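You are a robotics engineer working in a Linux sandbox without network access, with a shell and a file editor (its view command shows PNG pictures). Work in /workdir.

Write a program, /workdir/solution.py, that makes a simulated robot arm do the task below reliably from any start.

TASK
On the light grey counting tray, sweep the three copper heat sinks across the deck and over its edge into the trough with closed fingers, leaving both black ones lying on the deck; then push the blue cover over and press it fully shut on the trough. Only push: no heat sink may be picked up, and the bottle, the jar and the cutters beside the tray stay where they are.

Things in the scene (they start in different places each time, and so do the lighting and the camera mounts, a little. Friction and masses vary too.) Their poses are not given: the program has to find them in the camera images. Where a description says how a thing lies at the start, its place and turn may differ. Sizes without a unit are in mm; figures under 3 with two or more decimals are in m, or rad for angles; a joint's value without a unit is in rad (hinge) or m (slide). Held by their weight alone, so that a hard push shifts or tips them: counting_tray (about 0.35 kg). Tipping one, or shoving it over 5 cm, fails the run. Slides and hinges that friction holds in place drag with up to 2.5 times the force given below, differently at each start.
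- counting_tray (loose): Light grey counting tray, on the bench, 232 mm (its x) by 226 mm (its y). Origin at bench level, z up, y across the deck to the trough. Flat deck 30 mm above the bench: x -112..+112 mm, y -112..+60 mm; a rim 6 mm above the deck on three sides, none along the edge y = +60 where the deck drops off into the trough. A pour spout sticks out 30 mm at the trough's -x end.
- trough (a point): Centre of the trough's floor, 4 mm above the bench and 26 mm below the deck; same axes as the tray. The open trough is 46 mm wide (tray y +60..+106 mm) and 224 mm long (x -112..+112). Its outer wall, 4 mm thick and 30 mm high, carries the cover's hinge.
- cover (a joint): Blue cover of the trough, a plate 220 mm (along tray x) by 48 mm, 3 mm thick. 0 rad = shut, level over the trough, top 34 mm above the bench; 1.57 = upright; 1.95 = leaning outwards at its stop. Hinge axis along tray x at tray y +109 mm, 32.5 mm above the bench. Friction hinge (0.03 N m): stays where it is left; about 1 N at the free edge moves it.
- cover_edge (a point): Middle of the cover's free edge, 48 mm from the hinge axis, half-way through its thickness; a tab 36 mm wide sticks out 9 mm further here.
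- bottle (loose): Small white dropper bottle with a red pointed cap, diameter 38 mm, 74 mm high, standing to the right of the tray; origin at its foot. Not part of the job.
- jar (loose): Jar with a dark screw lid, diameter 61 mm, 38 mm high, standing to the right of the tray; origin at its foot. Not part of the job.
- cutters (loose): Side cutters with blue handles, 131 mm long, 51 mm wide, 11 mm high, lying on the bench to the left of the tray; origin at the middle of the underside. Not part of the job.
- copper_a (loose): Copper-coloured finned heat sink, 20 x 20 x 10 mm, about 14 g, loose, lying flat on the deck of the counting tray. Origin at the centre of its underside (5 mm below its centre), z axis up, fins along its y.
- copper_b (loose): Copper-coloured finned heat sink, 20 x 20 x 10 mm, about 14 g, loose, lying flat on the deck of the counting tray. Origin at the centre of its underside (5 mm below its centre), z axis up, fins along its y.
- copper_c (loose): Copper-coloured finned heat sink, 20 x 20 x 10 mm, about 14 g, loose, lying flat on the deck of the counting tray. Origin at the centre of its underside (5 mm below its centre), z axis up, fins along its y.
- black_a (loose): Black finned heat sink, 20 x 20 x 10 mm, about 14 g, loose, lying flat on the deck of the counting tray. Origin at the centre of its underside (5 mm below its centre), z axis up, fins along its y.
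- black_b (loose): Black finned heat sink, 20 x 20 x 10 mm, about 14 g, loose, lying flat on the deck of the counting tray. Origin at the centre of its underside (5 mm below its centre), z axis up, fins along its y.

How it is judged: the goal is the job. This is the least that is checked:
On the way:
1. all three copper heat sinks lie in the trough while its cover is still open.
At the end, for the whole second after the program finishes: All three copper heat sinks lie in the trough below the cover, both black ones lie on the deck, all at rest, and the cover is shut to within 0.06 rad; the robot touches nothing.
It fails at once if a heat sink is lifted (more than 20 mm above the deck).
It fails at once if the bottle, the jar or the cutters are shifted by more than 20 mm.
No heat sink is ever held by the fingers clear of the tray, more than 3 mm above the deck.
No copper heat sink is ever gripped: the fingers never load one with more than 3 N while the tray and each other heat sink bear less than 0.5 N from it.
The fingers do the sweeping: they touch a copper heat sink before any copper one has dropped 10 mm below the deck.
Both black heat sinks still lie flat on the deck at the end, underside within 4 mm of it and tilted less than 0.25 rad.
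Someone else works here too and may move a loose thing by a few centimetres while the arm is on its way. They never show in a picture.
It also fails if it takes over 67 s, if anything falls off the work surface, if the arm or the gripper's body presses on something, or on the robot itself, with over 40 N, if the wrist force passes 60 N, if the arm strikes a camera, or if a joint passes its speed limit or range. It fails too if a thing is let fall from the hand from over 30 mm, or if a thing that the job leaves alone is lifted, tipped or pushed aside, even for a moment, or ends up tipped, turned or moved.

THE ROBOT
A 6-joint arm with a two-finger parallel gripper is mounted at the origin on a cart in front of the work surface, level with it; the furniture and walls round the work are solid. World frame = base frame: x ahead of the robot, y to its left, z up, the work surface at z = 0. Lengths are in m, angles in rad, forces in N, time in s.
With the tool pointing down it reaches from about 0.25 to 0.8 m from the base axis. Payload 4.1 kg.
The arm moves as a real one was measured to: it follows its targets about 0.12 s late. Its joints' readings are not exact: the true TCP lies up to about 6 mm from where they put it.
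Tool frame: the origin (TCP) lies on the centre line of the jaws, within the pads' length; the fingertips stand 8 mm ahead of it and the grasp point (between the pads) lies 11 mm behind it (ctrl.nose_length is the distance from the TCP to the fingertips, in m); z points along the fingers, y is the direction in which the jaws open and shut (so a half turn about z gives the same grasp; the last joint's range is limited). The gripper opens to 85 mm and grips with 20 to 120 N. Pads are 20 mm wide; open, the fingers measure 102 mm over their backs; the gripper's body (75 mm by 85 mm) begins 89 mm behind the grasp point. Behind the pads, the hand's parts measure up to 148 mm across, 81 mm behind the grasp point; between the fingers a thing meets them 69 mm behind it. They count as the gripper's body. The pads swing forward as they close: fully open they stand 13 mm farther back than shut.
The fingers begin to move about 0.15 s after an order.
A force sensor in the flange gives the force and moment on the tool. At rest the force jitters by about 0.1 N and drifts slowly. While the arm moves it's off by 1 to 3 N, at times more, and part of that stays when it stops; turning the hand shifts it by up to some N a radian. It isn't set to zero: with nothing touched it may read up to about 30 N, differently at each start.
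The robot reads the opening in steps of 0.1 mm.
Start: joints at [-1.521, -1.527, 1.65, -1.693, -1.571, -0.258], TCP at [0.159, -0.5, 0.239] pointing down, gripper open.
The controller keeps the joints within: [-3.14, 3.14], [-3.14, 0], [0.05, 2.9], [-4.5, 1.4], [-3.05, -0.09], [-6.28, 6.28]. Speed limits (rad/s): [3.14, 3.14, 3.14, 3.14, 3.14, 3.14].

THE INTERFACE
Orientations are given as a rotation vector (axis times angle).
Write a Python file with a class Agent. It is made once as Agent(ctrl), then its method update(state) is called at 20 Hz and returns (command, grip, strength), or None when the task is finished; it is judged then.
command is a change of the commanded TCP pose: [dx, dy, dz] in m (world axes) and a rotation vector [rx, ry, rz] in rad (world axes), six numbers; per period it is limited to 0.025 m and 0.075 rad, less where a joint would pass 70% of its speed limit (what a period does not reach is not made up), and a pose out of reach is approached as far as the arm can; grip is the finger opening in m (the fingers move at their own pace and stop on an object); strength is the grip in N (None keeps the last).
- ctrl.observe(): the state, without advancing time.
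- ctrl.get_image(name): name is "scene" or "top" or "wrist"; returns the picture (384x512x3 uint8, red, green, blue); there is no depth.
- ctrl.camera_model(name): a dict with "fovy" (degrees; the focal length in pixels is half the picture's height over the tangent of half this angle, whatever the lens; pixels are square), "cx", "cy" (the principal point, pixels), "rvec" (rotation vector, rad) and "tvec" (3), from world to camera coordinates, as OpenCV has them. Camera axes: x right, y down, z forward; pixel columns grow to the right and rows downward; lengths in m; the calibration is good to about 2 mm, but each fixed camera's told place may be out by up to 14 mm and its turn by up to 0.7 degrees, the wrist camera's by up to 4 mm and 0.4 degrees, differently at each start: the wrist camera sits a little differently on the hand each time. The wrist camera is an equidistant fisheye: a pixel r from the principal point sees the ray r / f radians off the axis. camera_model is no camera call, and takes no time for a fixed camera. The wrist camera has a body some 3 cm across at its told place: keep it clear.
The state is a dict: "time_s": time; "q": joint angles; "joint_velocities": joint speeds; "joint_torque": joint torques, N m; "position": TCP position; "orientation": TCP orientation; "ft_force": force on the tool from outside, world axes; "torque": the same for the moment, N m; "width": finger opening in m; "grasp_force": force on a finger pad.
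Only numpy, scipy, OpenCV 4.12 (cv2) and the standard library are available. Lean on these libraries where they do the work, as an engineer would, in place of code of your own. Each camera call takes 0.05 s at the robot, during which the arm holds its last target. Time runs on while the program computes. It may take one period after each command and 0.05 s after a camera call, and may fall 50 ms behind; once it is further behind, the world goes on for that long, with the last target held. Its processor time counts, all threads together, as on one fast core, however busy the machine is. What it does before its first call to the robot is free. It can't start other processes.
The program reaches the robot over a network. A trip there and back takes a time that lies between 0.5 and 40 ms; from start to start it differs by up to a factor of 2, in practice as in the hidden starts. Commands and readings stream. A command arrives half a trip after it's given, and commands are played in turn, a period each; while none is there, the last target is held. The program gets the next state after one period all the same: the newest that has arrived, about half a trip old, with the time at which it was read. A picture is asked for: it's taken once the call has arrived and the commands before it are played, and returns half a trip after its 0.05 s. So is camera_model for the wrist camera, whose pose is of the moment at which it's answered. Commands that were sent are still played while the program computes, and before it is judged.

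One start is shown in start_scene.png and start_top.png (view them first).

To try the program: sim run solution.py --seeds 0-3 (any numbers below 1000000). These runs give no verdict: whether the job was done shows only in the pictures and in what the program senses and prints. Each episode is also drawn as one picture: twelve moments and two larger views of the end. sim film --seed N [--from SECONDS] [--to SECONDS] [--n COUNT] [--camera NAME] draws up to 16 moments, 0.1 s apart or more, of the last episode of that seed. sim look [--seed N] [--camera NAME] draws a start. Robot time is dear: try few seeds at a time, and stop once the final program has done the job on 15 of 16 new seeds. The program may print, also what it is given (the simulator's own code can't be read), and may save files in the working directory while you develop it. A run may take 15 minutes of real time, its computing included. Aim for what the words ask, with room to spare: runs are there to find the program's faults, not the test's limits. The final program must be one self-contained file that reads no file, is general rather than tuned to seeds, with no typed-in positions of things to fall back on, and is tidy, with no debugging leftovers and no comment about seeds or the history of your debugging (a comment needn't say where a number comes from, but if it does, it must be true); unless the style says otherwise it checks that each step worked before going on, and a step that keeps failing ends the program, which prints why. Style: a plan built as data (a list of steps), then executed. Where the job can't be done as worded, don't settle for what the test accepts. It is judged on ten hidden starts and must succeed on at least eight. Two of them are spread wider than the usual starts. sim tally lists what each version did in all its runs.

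View /workdir/start_scene.png

View /workdir/start_top.png

```bash
cd /workdir; ls -la; sim --help; sim run --help; sim look --help; sim film --help; nproc; python3 -c "import cv2,scipy,numpy;print(cv2.__version__,scipy.__version__,numpy.__version__)"
```

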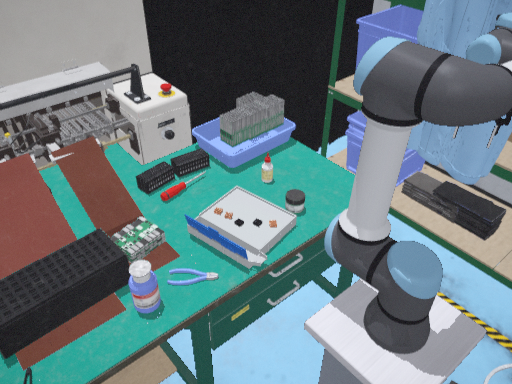

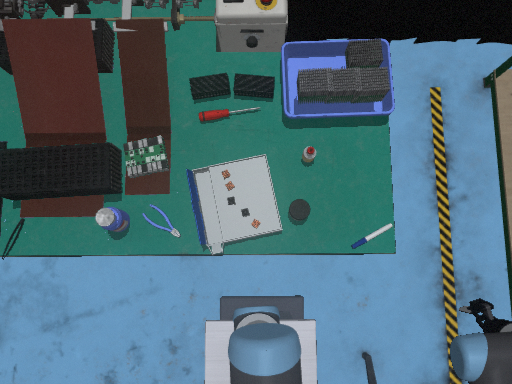

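```text
total 648
drwxr-xr-x  3 agent agent   4096 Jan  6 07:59 .
drwxr-xr-x 23 root  root    4096 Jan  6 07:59 ..
drwxr-xr-x  2 agent agent   4096 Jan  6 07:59 pics
-rw-r--r--  1 agent agent 340488 Jan  1  1970 start_scene.png
-rw-r--r--  1 agent agent 304341 Jan  1  1970 start_top.png
usage: sim [-h] {run,look,film,tally} ...

positional arguments:
  {run,look,film,tally}

options:
  -h, --help            show this help message and exit
usage: sim run [-h] [--seeds SEEDS] [--film] program

positional arguments:
  program

options:
  -h, --help     show this help message and exit
  --seeds SEEDS
  --film
usage: sim look [-h] [--seed SEED] [--camera CAMERA]

options:
  -h, --help       show this help message and exit
  --seed SEED
  --camera CAMERA
usage: sim film [-h] [--seed SEED] [--from START] [--to STOP] [--n N]
                [--camera CAMERA]

options:
  -h, --help       show this help message and exit
  --seed SEED
  --from START
  --to STOP
  --n N
  --camera CAMERA
4
4.12.0 1.16.1 2.3.5
```

```bash
cd /workdir; for s in 0 1 2 3 4 5 6 7; do sim look --seed $s --camera top; done; sim look --seed 0 --camera wrist; sim look --seed 0; ls -la pics; sim tally
```

```text
picture: /workdir/pics/look_1.png
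picture: /workdir/pics/look_2.png
picture: /workdir/pics/look_3.png
picture: /workdir/pics/look_4.png
picture: /workdir/pics/look_5.png
picture: /workdir/pics/look_6.png
picture: /workdir/pics/look_7.png
picture: /workdir/pics/look_8.png
picture: /workdir/pics/look_9.png
picture: /workdir/pics/look_10.png
total 3164
drwxr-xr-x 2 agent agent   4096 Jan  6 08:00 .
drwxr-xr-x 3 agent agent   4096 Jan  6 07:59 ..
-rw-r--r-- 1 agent agent 311419 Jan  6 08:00 look_1.png
-rw-r--r-- 1 agent agent 338986 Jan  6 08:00 look_10.png
-rw-r--r-- 1 agent agent 311529 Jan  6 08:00 look_2.png
-rw-r--r-- 1 agent agent 314564 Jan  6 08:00 look_3.png
-rw-r--r-- 1 agent agent 311025 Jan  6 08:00 look_4.png
-rw-r--r-- 1 agent agent 317537 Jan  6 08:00 look_5.png
-rw-r--r-- 1 agent agent 315515 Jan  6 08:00 look_6.png
-rw-r--r-- 1 agent agent 305735 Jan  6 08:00 look_7.png
-rw-r--r-- 1 agent agent 311233 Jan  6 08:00 look_8.png
-rw-r--r-- 1 agent agent 373864 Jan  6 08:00 look_9.png
no runs yet
```

```bash
cd /workdir; cat > m.py <<E
import cv2,numpy as np
ims=[cv2.imread(f'pics/look_{i}.png') for i in range(1,9)]
print(ims[0].shape)
c=[cv2.resize(i[110:290,130:350],None,fx=2.2,fy=2.2,interpolation=cv2.INTER_CUBIC) for i in ims]
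cv2.imwrite('m.png',np.vstack([np.hstack(c[:4]),np.hstack(c[4:])]))
E
python3 m.py
```

View /workdir/m.png

View /workdir/pics/look_9.png

```text
(384, 512, 3)
```

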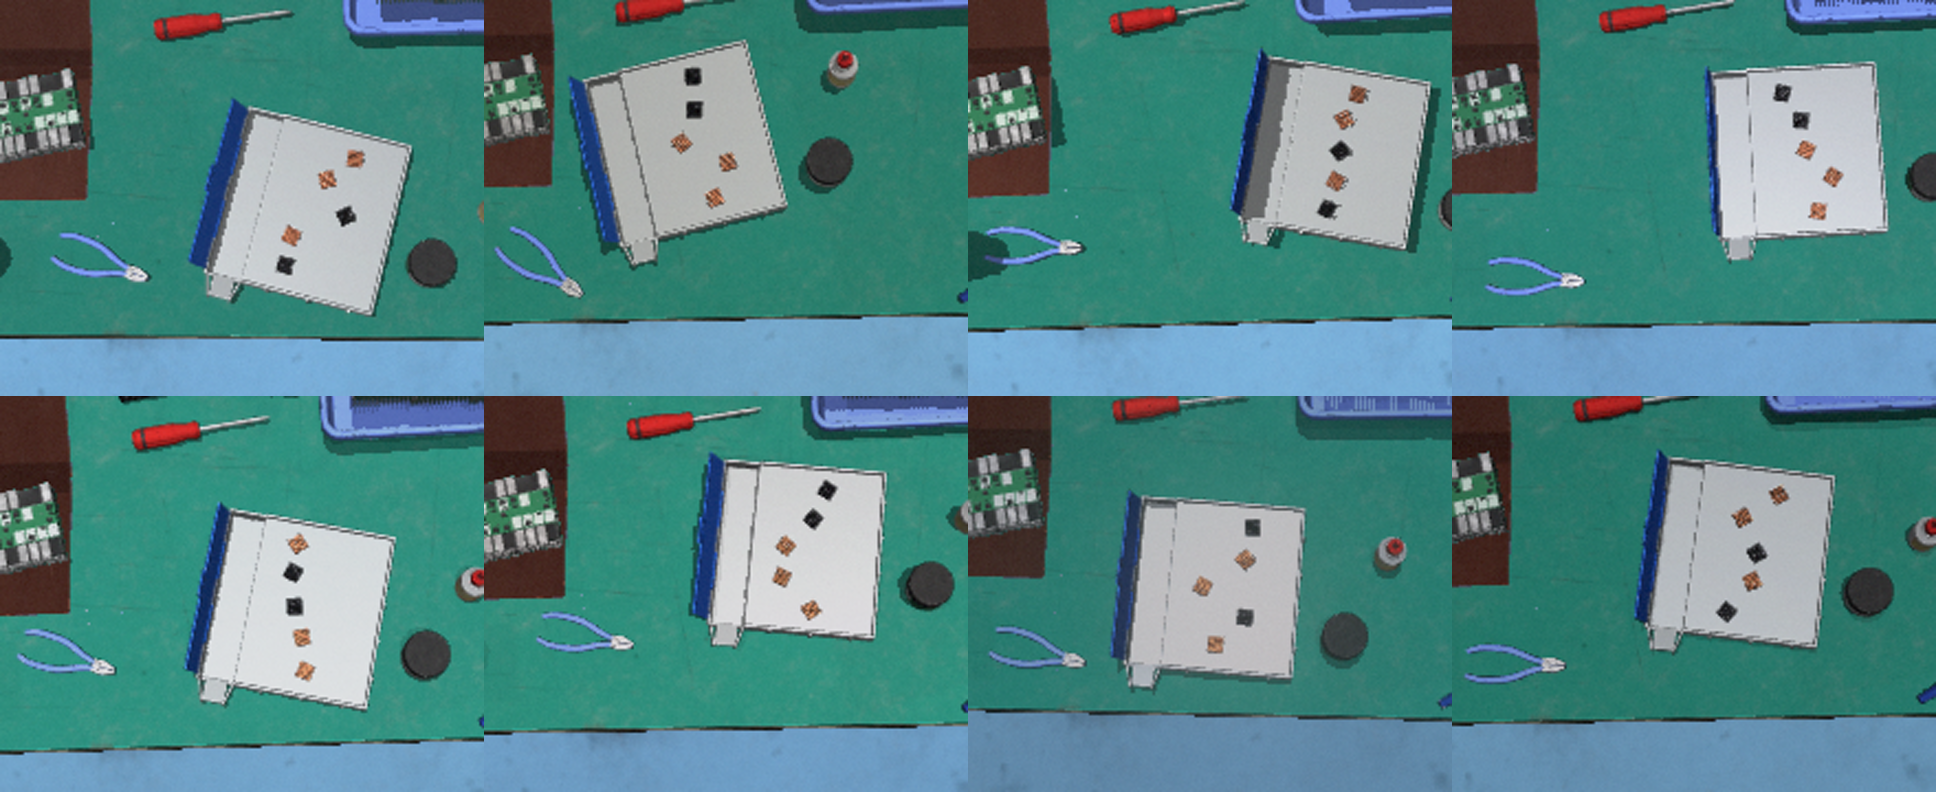

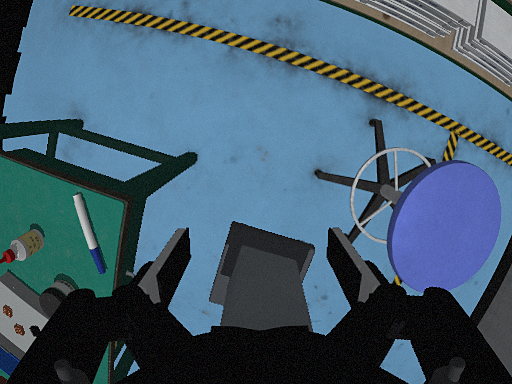

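```bash
cd /workdir; mkdir -p d; cat > p0.py <<E
import numpy as np, cv2, pickle
from scipy.spatial.transform import Rotation as Ro
class Agent:
    def __init__(s,c):
        s.c=c
    def update(s,st):
        np.set_printoptions(precision=4,suppress=True)
        print(st, s.c.nose_length, [a for a in dir(s.c) if a[0]!='_'])
        Rt=Ro.from_rotvec(st['orientation']).as_matrix();print(Rt)
        for n in ['scene','top','wrist']:
            m=s.c.camera_model(n);R=Ro.from_rotvec(m['rvec']).as_matrix();p=-R.T@np.array(m['tvec'])
            print(n,m,p,'\n',R.T)
        print(Rt.T@(p-st['position']),'\n',Rt.T@R.T)
        return None
E
sim run p0.py --seeds 0-1
```

```text
seed 0: ran (1.31 s)
  peaks (forces smoothed over 0.04 s; joint_speed as a share of its limit): {'wrist_N': 0.04, 'joint_speed': 0.0}
  printed:
    {'time_s': 0.0, 'q': array([-1.5211, -1.5271,  1.6496, -1.6932, -1.5708, -0.2581]), 'joint_velocities': array([ 0.0013, -0.0011, -0.0029, -0.0011, -0.0021, -0.0002]), 'joint_torque': array([  0.0039, -25.1062, -22.9289,  -2.5084,   0.0092,   0.0018]), 'position': array([ 0.159 , -0.5003,  0.2392]), 'orientation': array([-2.5357,  1.8546,  0.0001]), 'ft_force': array([  3.547 ,   6.5513, -10.9565]), 'torque': array([ 0.2172, -0.0138,  0.063 ]), 'grasp_force': 0.0, 'width': 0.085351} 0.008 ['MotionError', 'camera_model', 'get_image', 'nose_length', 'observe']
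    [[ 0.303  -0.953  -0.    ]
     [-0.953  -0.303   0.0001]
     [-0.0001 -0.     -1.    ]]
    scene {'fovy': 45.97552937380567, 'cx': 257.5647724669637, 'cy': 185.23199294724046, 'rvec': array([ 1.009 , -2.3275,  1.111 ]), 'tvec': array([0.3228, 0.3062, 1.0607])} [-0.2692  0.6557  0.9059] 
     [[-0.6751 -0.4456  0.588 ]
     [-0.7373  0.4328 -0.5187]
     [-0.0233 -0.7837 -0.6207]]
    top {'fovy': 44.90095851154766, 'cx': 263.3853092069172, 'cy': 183.5801189826717, 'rvec': array([ 2.1226, -2.1289,  0.1985]), 'tvec': array([-0.008 ,  0.571 ,  1.2888])} [ 0.3253 -0.0067  1.3716] 
     [[-0.0031 -0.9831  0.1832]
     [-1.      0.0027 -0.0022]
     [ 0.0017 -0.1832 -0.9831]]
    wrist {'fovy': 63.95768887500742, 'cx': 258.89721614865596, 'cy': 194.65722969250015, 'rvec': array([-0.4731,  3.0473,  0.3644]), 'tvec': array([-0.0021,  0.4794,  0.5497])} [ 0.1785 -0.5681  0.4211] 
     [[-0.9529 -0.2947 -0.0714]
     [-0.3032  0.926   0.2247]
     [-0.0001  0.2358 -0.9718]]
    [ 0.0705  0.0019 -0.182 ] 
     [[ 0.0003 -0.9718 -0.2357]
     [ 1.      0.0003 -0.    ]
     [ 0.0001 -0.2357  0.9718]]
seed 1: ran (1.31 s)
  peaks (forces smoothed over 0.04 s; joint_speed as a share of its limit): {'wrist_N': 0.04, 'joint_speed': 0.0}
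  printed:
    {'time_s': 0.0, 'q': array([-1.5211, -1.5271,  1.6496, -1.6932, -1.5708, -0.2581]), 'joint_velocities': array([-0.0008,  0.0004, -0.0024,  0.    ,  0.0038,  0.0024]), 'joint_torque': array([  0.0049, -25.1122, -22.9266,  -2.5077,   0.0143,   0.0042]), 'position': array([ 0.1591, -0.5003,  0.2392]), 'orientation': array([-2.5357,  1.8546,  0.0001]), 'ft_force': array([ 0.9021, -6.4352, -2.8304]), 'torque': array([0.0222, 0.0021, 0.0162]), 'grasp_force': 0.0, 'width': 0.085351} 0.008 ['MotionError', 'camera_model', 'get_image', 'nose_length', 'observe']
    [[ 0.303  -0.953  -0.    ]
     [-0.953  -0.303   0.0001]
     [-0.0001 -0.     -1.    ]]
    scene {'fovy': 45.97552937380567, 'cx': 257.5647724669637, 'cy': 185.23199294724046, 'rvec': array([ 1.0655, -2.2914,  1.1128]), 'tvec': array([0.3662, 0.3231, 1.0454])} [-0.2496  0.6764  0.9009] 
     [[-0.6414 -0.4679  0.608 ]
     [-0.7672  0.3996 -0.5017]
     [-0.0082 -0.7883 -0.6153]]
    top {'fovy': 44.90095851154766, 'cx': 263.3853092069172, 'cy': 183.5801189826717, 'rvec': array([ 2.1175, -2.1579,  0.1717]), 'tvec': array([-0.0062,  0.5286,  1.2929])} [ 0.3151 -0.0143  1.3607] 
     [[-0.0188 -0.987   0.1597]
     [-0.9998  0.0188 -0.0014]
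     [-0.0016 -0.1597 -0.9872]]
    wrist {'fovy': 63.95768887500742, 'cx': 258.89721614865596, 'cy': 194.65722969250015, 'rvec': array([-0.4731,  3.0473,  0.3644]), 'tvec': array([-0.0021,  0.4794,  0.5497])} [ 0.1785 -0.5681  0.4211] 
     [[-0.9529 -0.2947 -0.0714]
     [-0.3032  0.926   0.2247]
     [-0.0001  0.2358 -0.9718]]
    [ 0.0705  0.002  -0.182 ] 
     [[ 0.0003 -0.9718 -0.2357]
     [ 1.      0.0003 -0.    ]
     [ 0.0001 -0.2357  0.9718]]
2 run
```

```bash
cd /workdir; cat > p1.py <<'E'
import numpy as np, cv2, pickle, time
from scipy.spatial.transform import Rotation as Ro
def down(yaw): return Ro.from_euler('z',yaw)*Ro.from_euler('x',np.pi)
def coarse(img,m):
    f=192/np.tan(np.radians(m['fovy'])/2);R=Ro.from_rotvec(m['rvec']).as_matrix()
    xs=np.arange(0.25,0.85,0.002);ys=np.arange(-0.4,0.4,0.002)
    X,Y=np.meshgrid(xs,ys);P=np.stack([X,Y,0*X+0.033],-1)@R.T+m['tvec']
    b=cv2.remap(img,(m['cx']+f*P[...,0]/P[...,2]).astype('f4'),(m['cy']+f*P[...,1]/P[...,2]).astype('f4'),cv2.INTER_LINEAR)
    h=cv2.cvtColor(b,cv2.COLOR_RGB2HSV);g=((h[...,1]<45)&(h[...,2]>60)).astype('u1')
    g=cv2.morphologyEx(g,cv2.MORPH_CLOSE,np.ones((3,3),'u1'))
    c=max(cv2.findContours(g,cv2.RETR_EXTERNAL,cv2.CHAIN_APPROX_NONE)[0],key=cv2.contourArea)
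    g[:]=0;cv2.drawContours(g,[c],0,1,-1);g=cv2.morphologyEx(g,cv2.MORPH_OPEN,cv2.getStructuringElement(cv2.MORPH_ELLIPSE,(35,35)))
    (u,v),sz,a=cv2.minAreaRect(cv2.findNonZero(g));a=(a+45)%90-45
    print(sz,a)
    return np.array([0.25+u*.002,-.4+v*.002]),np.radians(a)
class Agent:
    def __init__(s,c):
        s.c=c;s.g=None;s.grip=0.085;s.log=[];s.shots=[]
    def shot(s,n,tag):
        im=s.c.get_image(n);m=s.c.camera_model(n);s.shots.append((tag,n,im,m,s.c.observe(),s.p.copy()));return im,m
    def step(s,p,yaw):
        d=np.r_[p-s.p,0,0,yaw-s.yaw];s.p=p.copy();s.yaw=yaw
        yield d
    def move(s,p,yaw,T,settle=6):
        p0=s.p.copy();y0=s.yaw;n=int(T*20)
        for i in range(1,n+1):
            u=(1-np.cos(np.pi*i/n))/2
            yield from s.step(p0+(np.array(p)-p0)*u,y0+(yaw-y0)*u)
        for i in range(settle): yield np.zeros(6)
    def run(s):
        s.p=s.st['position'].copy();R=Ro.from_rotvec(s.st['orientation']).as_matrix();s.yaw=np.arctan2(R[1,0],R[0,0])
        c,a=coarse(*s.shot('top','top'));s.shot('scene','scene');s.shot('wrist','open')
        ex=np.array([np.cos(a),np.sin(a)]);ey=np.array([-ex[1],ex[0]]);yaw=a+np.pi/2
        s.grip=0
        yield from s.move(np.r_[c-0.05*ey,0.16],yaw,3.2)
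        s.shot('wrist','hover');print(s.p,s.st['position'],s.st['q'],s.st['width'])
        yield from s.move(np.r_[c-0.05*ey,0.10],yaw,.7)
        s.shot('wrist','hover2')
        yield from s.move(np.r_[c-0.085*ey,0.06],yaw,.7)
        s.shot('wrist','hover3');s.shot('top','top2');s.shot('scene','scene2')
        pickle.dump((s.shots,s.log),open(f'd/p1_{int(time.time()*10)}.pkl','wb'))
    def update(s,st):
        s.st=st
        if s.g is None:s.g=s.run()
        d=next(s.g,None)
        s.log.append((st,s.p.copy()))
        return None if d is None else (d,s.grip,20)
E
sim run p1.py --seeds 0,2,6 || sim run p1.py --seeds 0-2; ls d
```

```text
seed 0: ran (7.28 s)
  peaks (forces smoothed over 0.04 s; joint_speed as a share of its limit): {'wrist_N': 0.62, 'joint_speed': 0.22}
  printed:
    (112.091796875, 118.05280303955078) -14.381393432617188
    [ 0.49882922 -0.07826602  0.16      ] [ 0.49882135 -0.07827231  0.16000213] [-0.424188 -1.53306   1.863444 -1.90116  -1.570896 -1.743888] 0.0
seed 2: ran (7.28 s)
  peaks (forces smoothed over 0.04 s; joint_speed as a share of its limit): {'wrist_N': 0.63, 'joint_speed': 0.24}
  printed:
    (112.09805297851562, 119.99031829833984) -12.094757080078125
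    [ 0.56256258 -0.17004137  0.16      ] [ 0.56255267 -0.17004524  0.16000136] [-0.523524 -1.338612  1.639212 -1.8714   -1.570896 -1.883136] 0.0
seed 6: ran (7.32 s)
  peaks (forces smoothed over 0.04 s; joint_speed as a share of its limit): {'wrist_N': 0.62, 'joint_speed': 0.23}
  printed:
    (111.77811431884766, 117.48593139648438) -2.7263107299804688
    [ 0.50498826 -0.02324657  0.16      ] [ 0.50498265 -0.02325165  0.15999335] [-0.314232 -1.531632  1.86198  -1.901136 -1.570896 -1.837368] 0.0
seed 0 drawn, picture: /workdir/pics/film_5_0.png
seed 2 drawn, picture: /workdir/pics/film_5_2.png
seed 6 drawn, picture: /workdir/pics/film_5_6.png
3 run
p1_17992225318.pkl
p1_17992225329.pkl
p1_17992225341.pkl
```

```bash
cd /workdir; cat > m.py <<E
import cv2,numpy as np,pickle,glob
rows=[]
for f in sorted(glob.glob('d/p1_*')):
    sh,log=pickle.load(open(f,'rb'))
    rows.append(np.hstack([s[2] for s in sh if s[1]=='wrist'][1:]+[sh[-1][2]]))
cv2.imwrite('m.png',np.vstack(rows)[...,::-1])
E
python3 m.py
```

View /workdir/m.png

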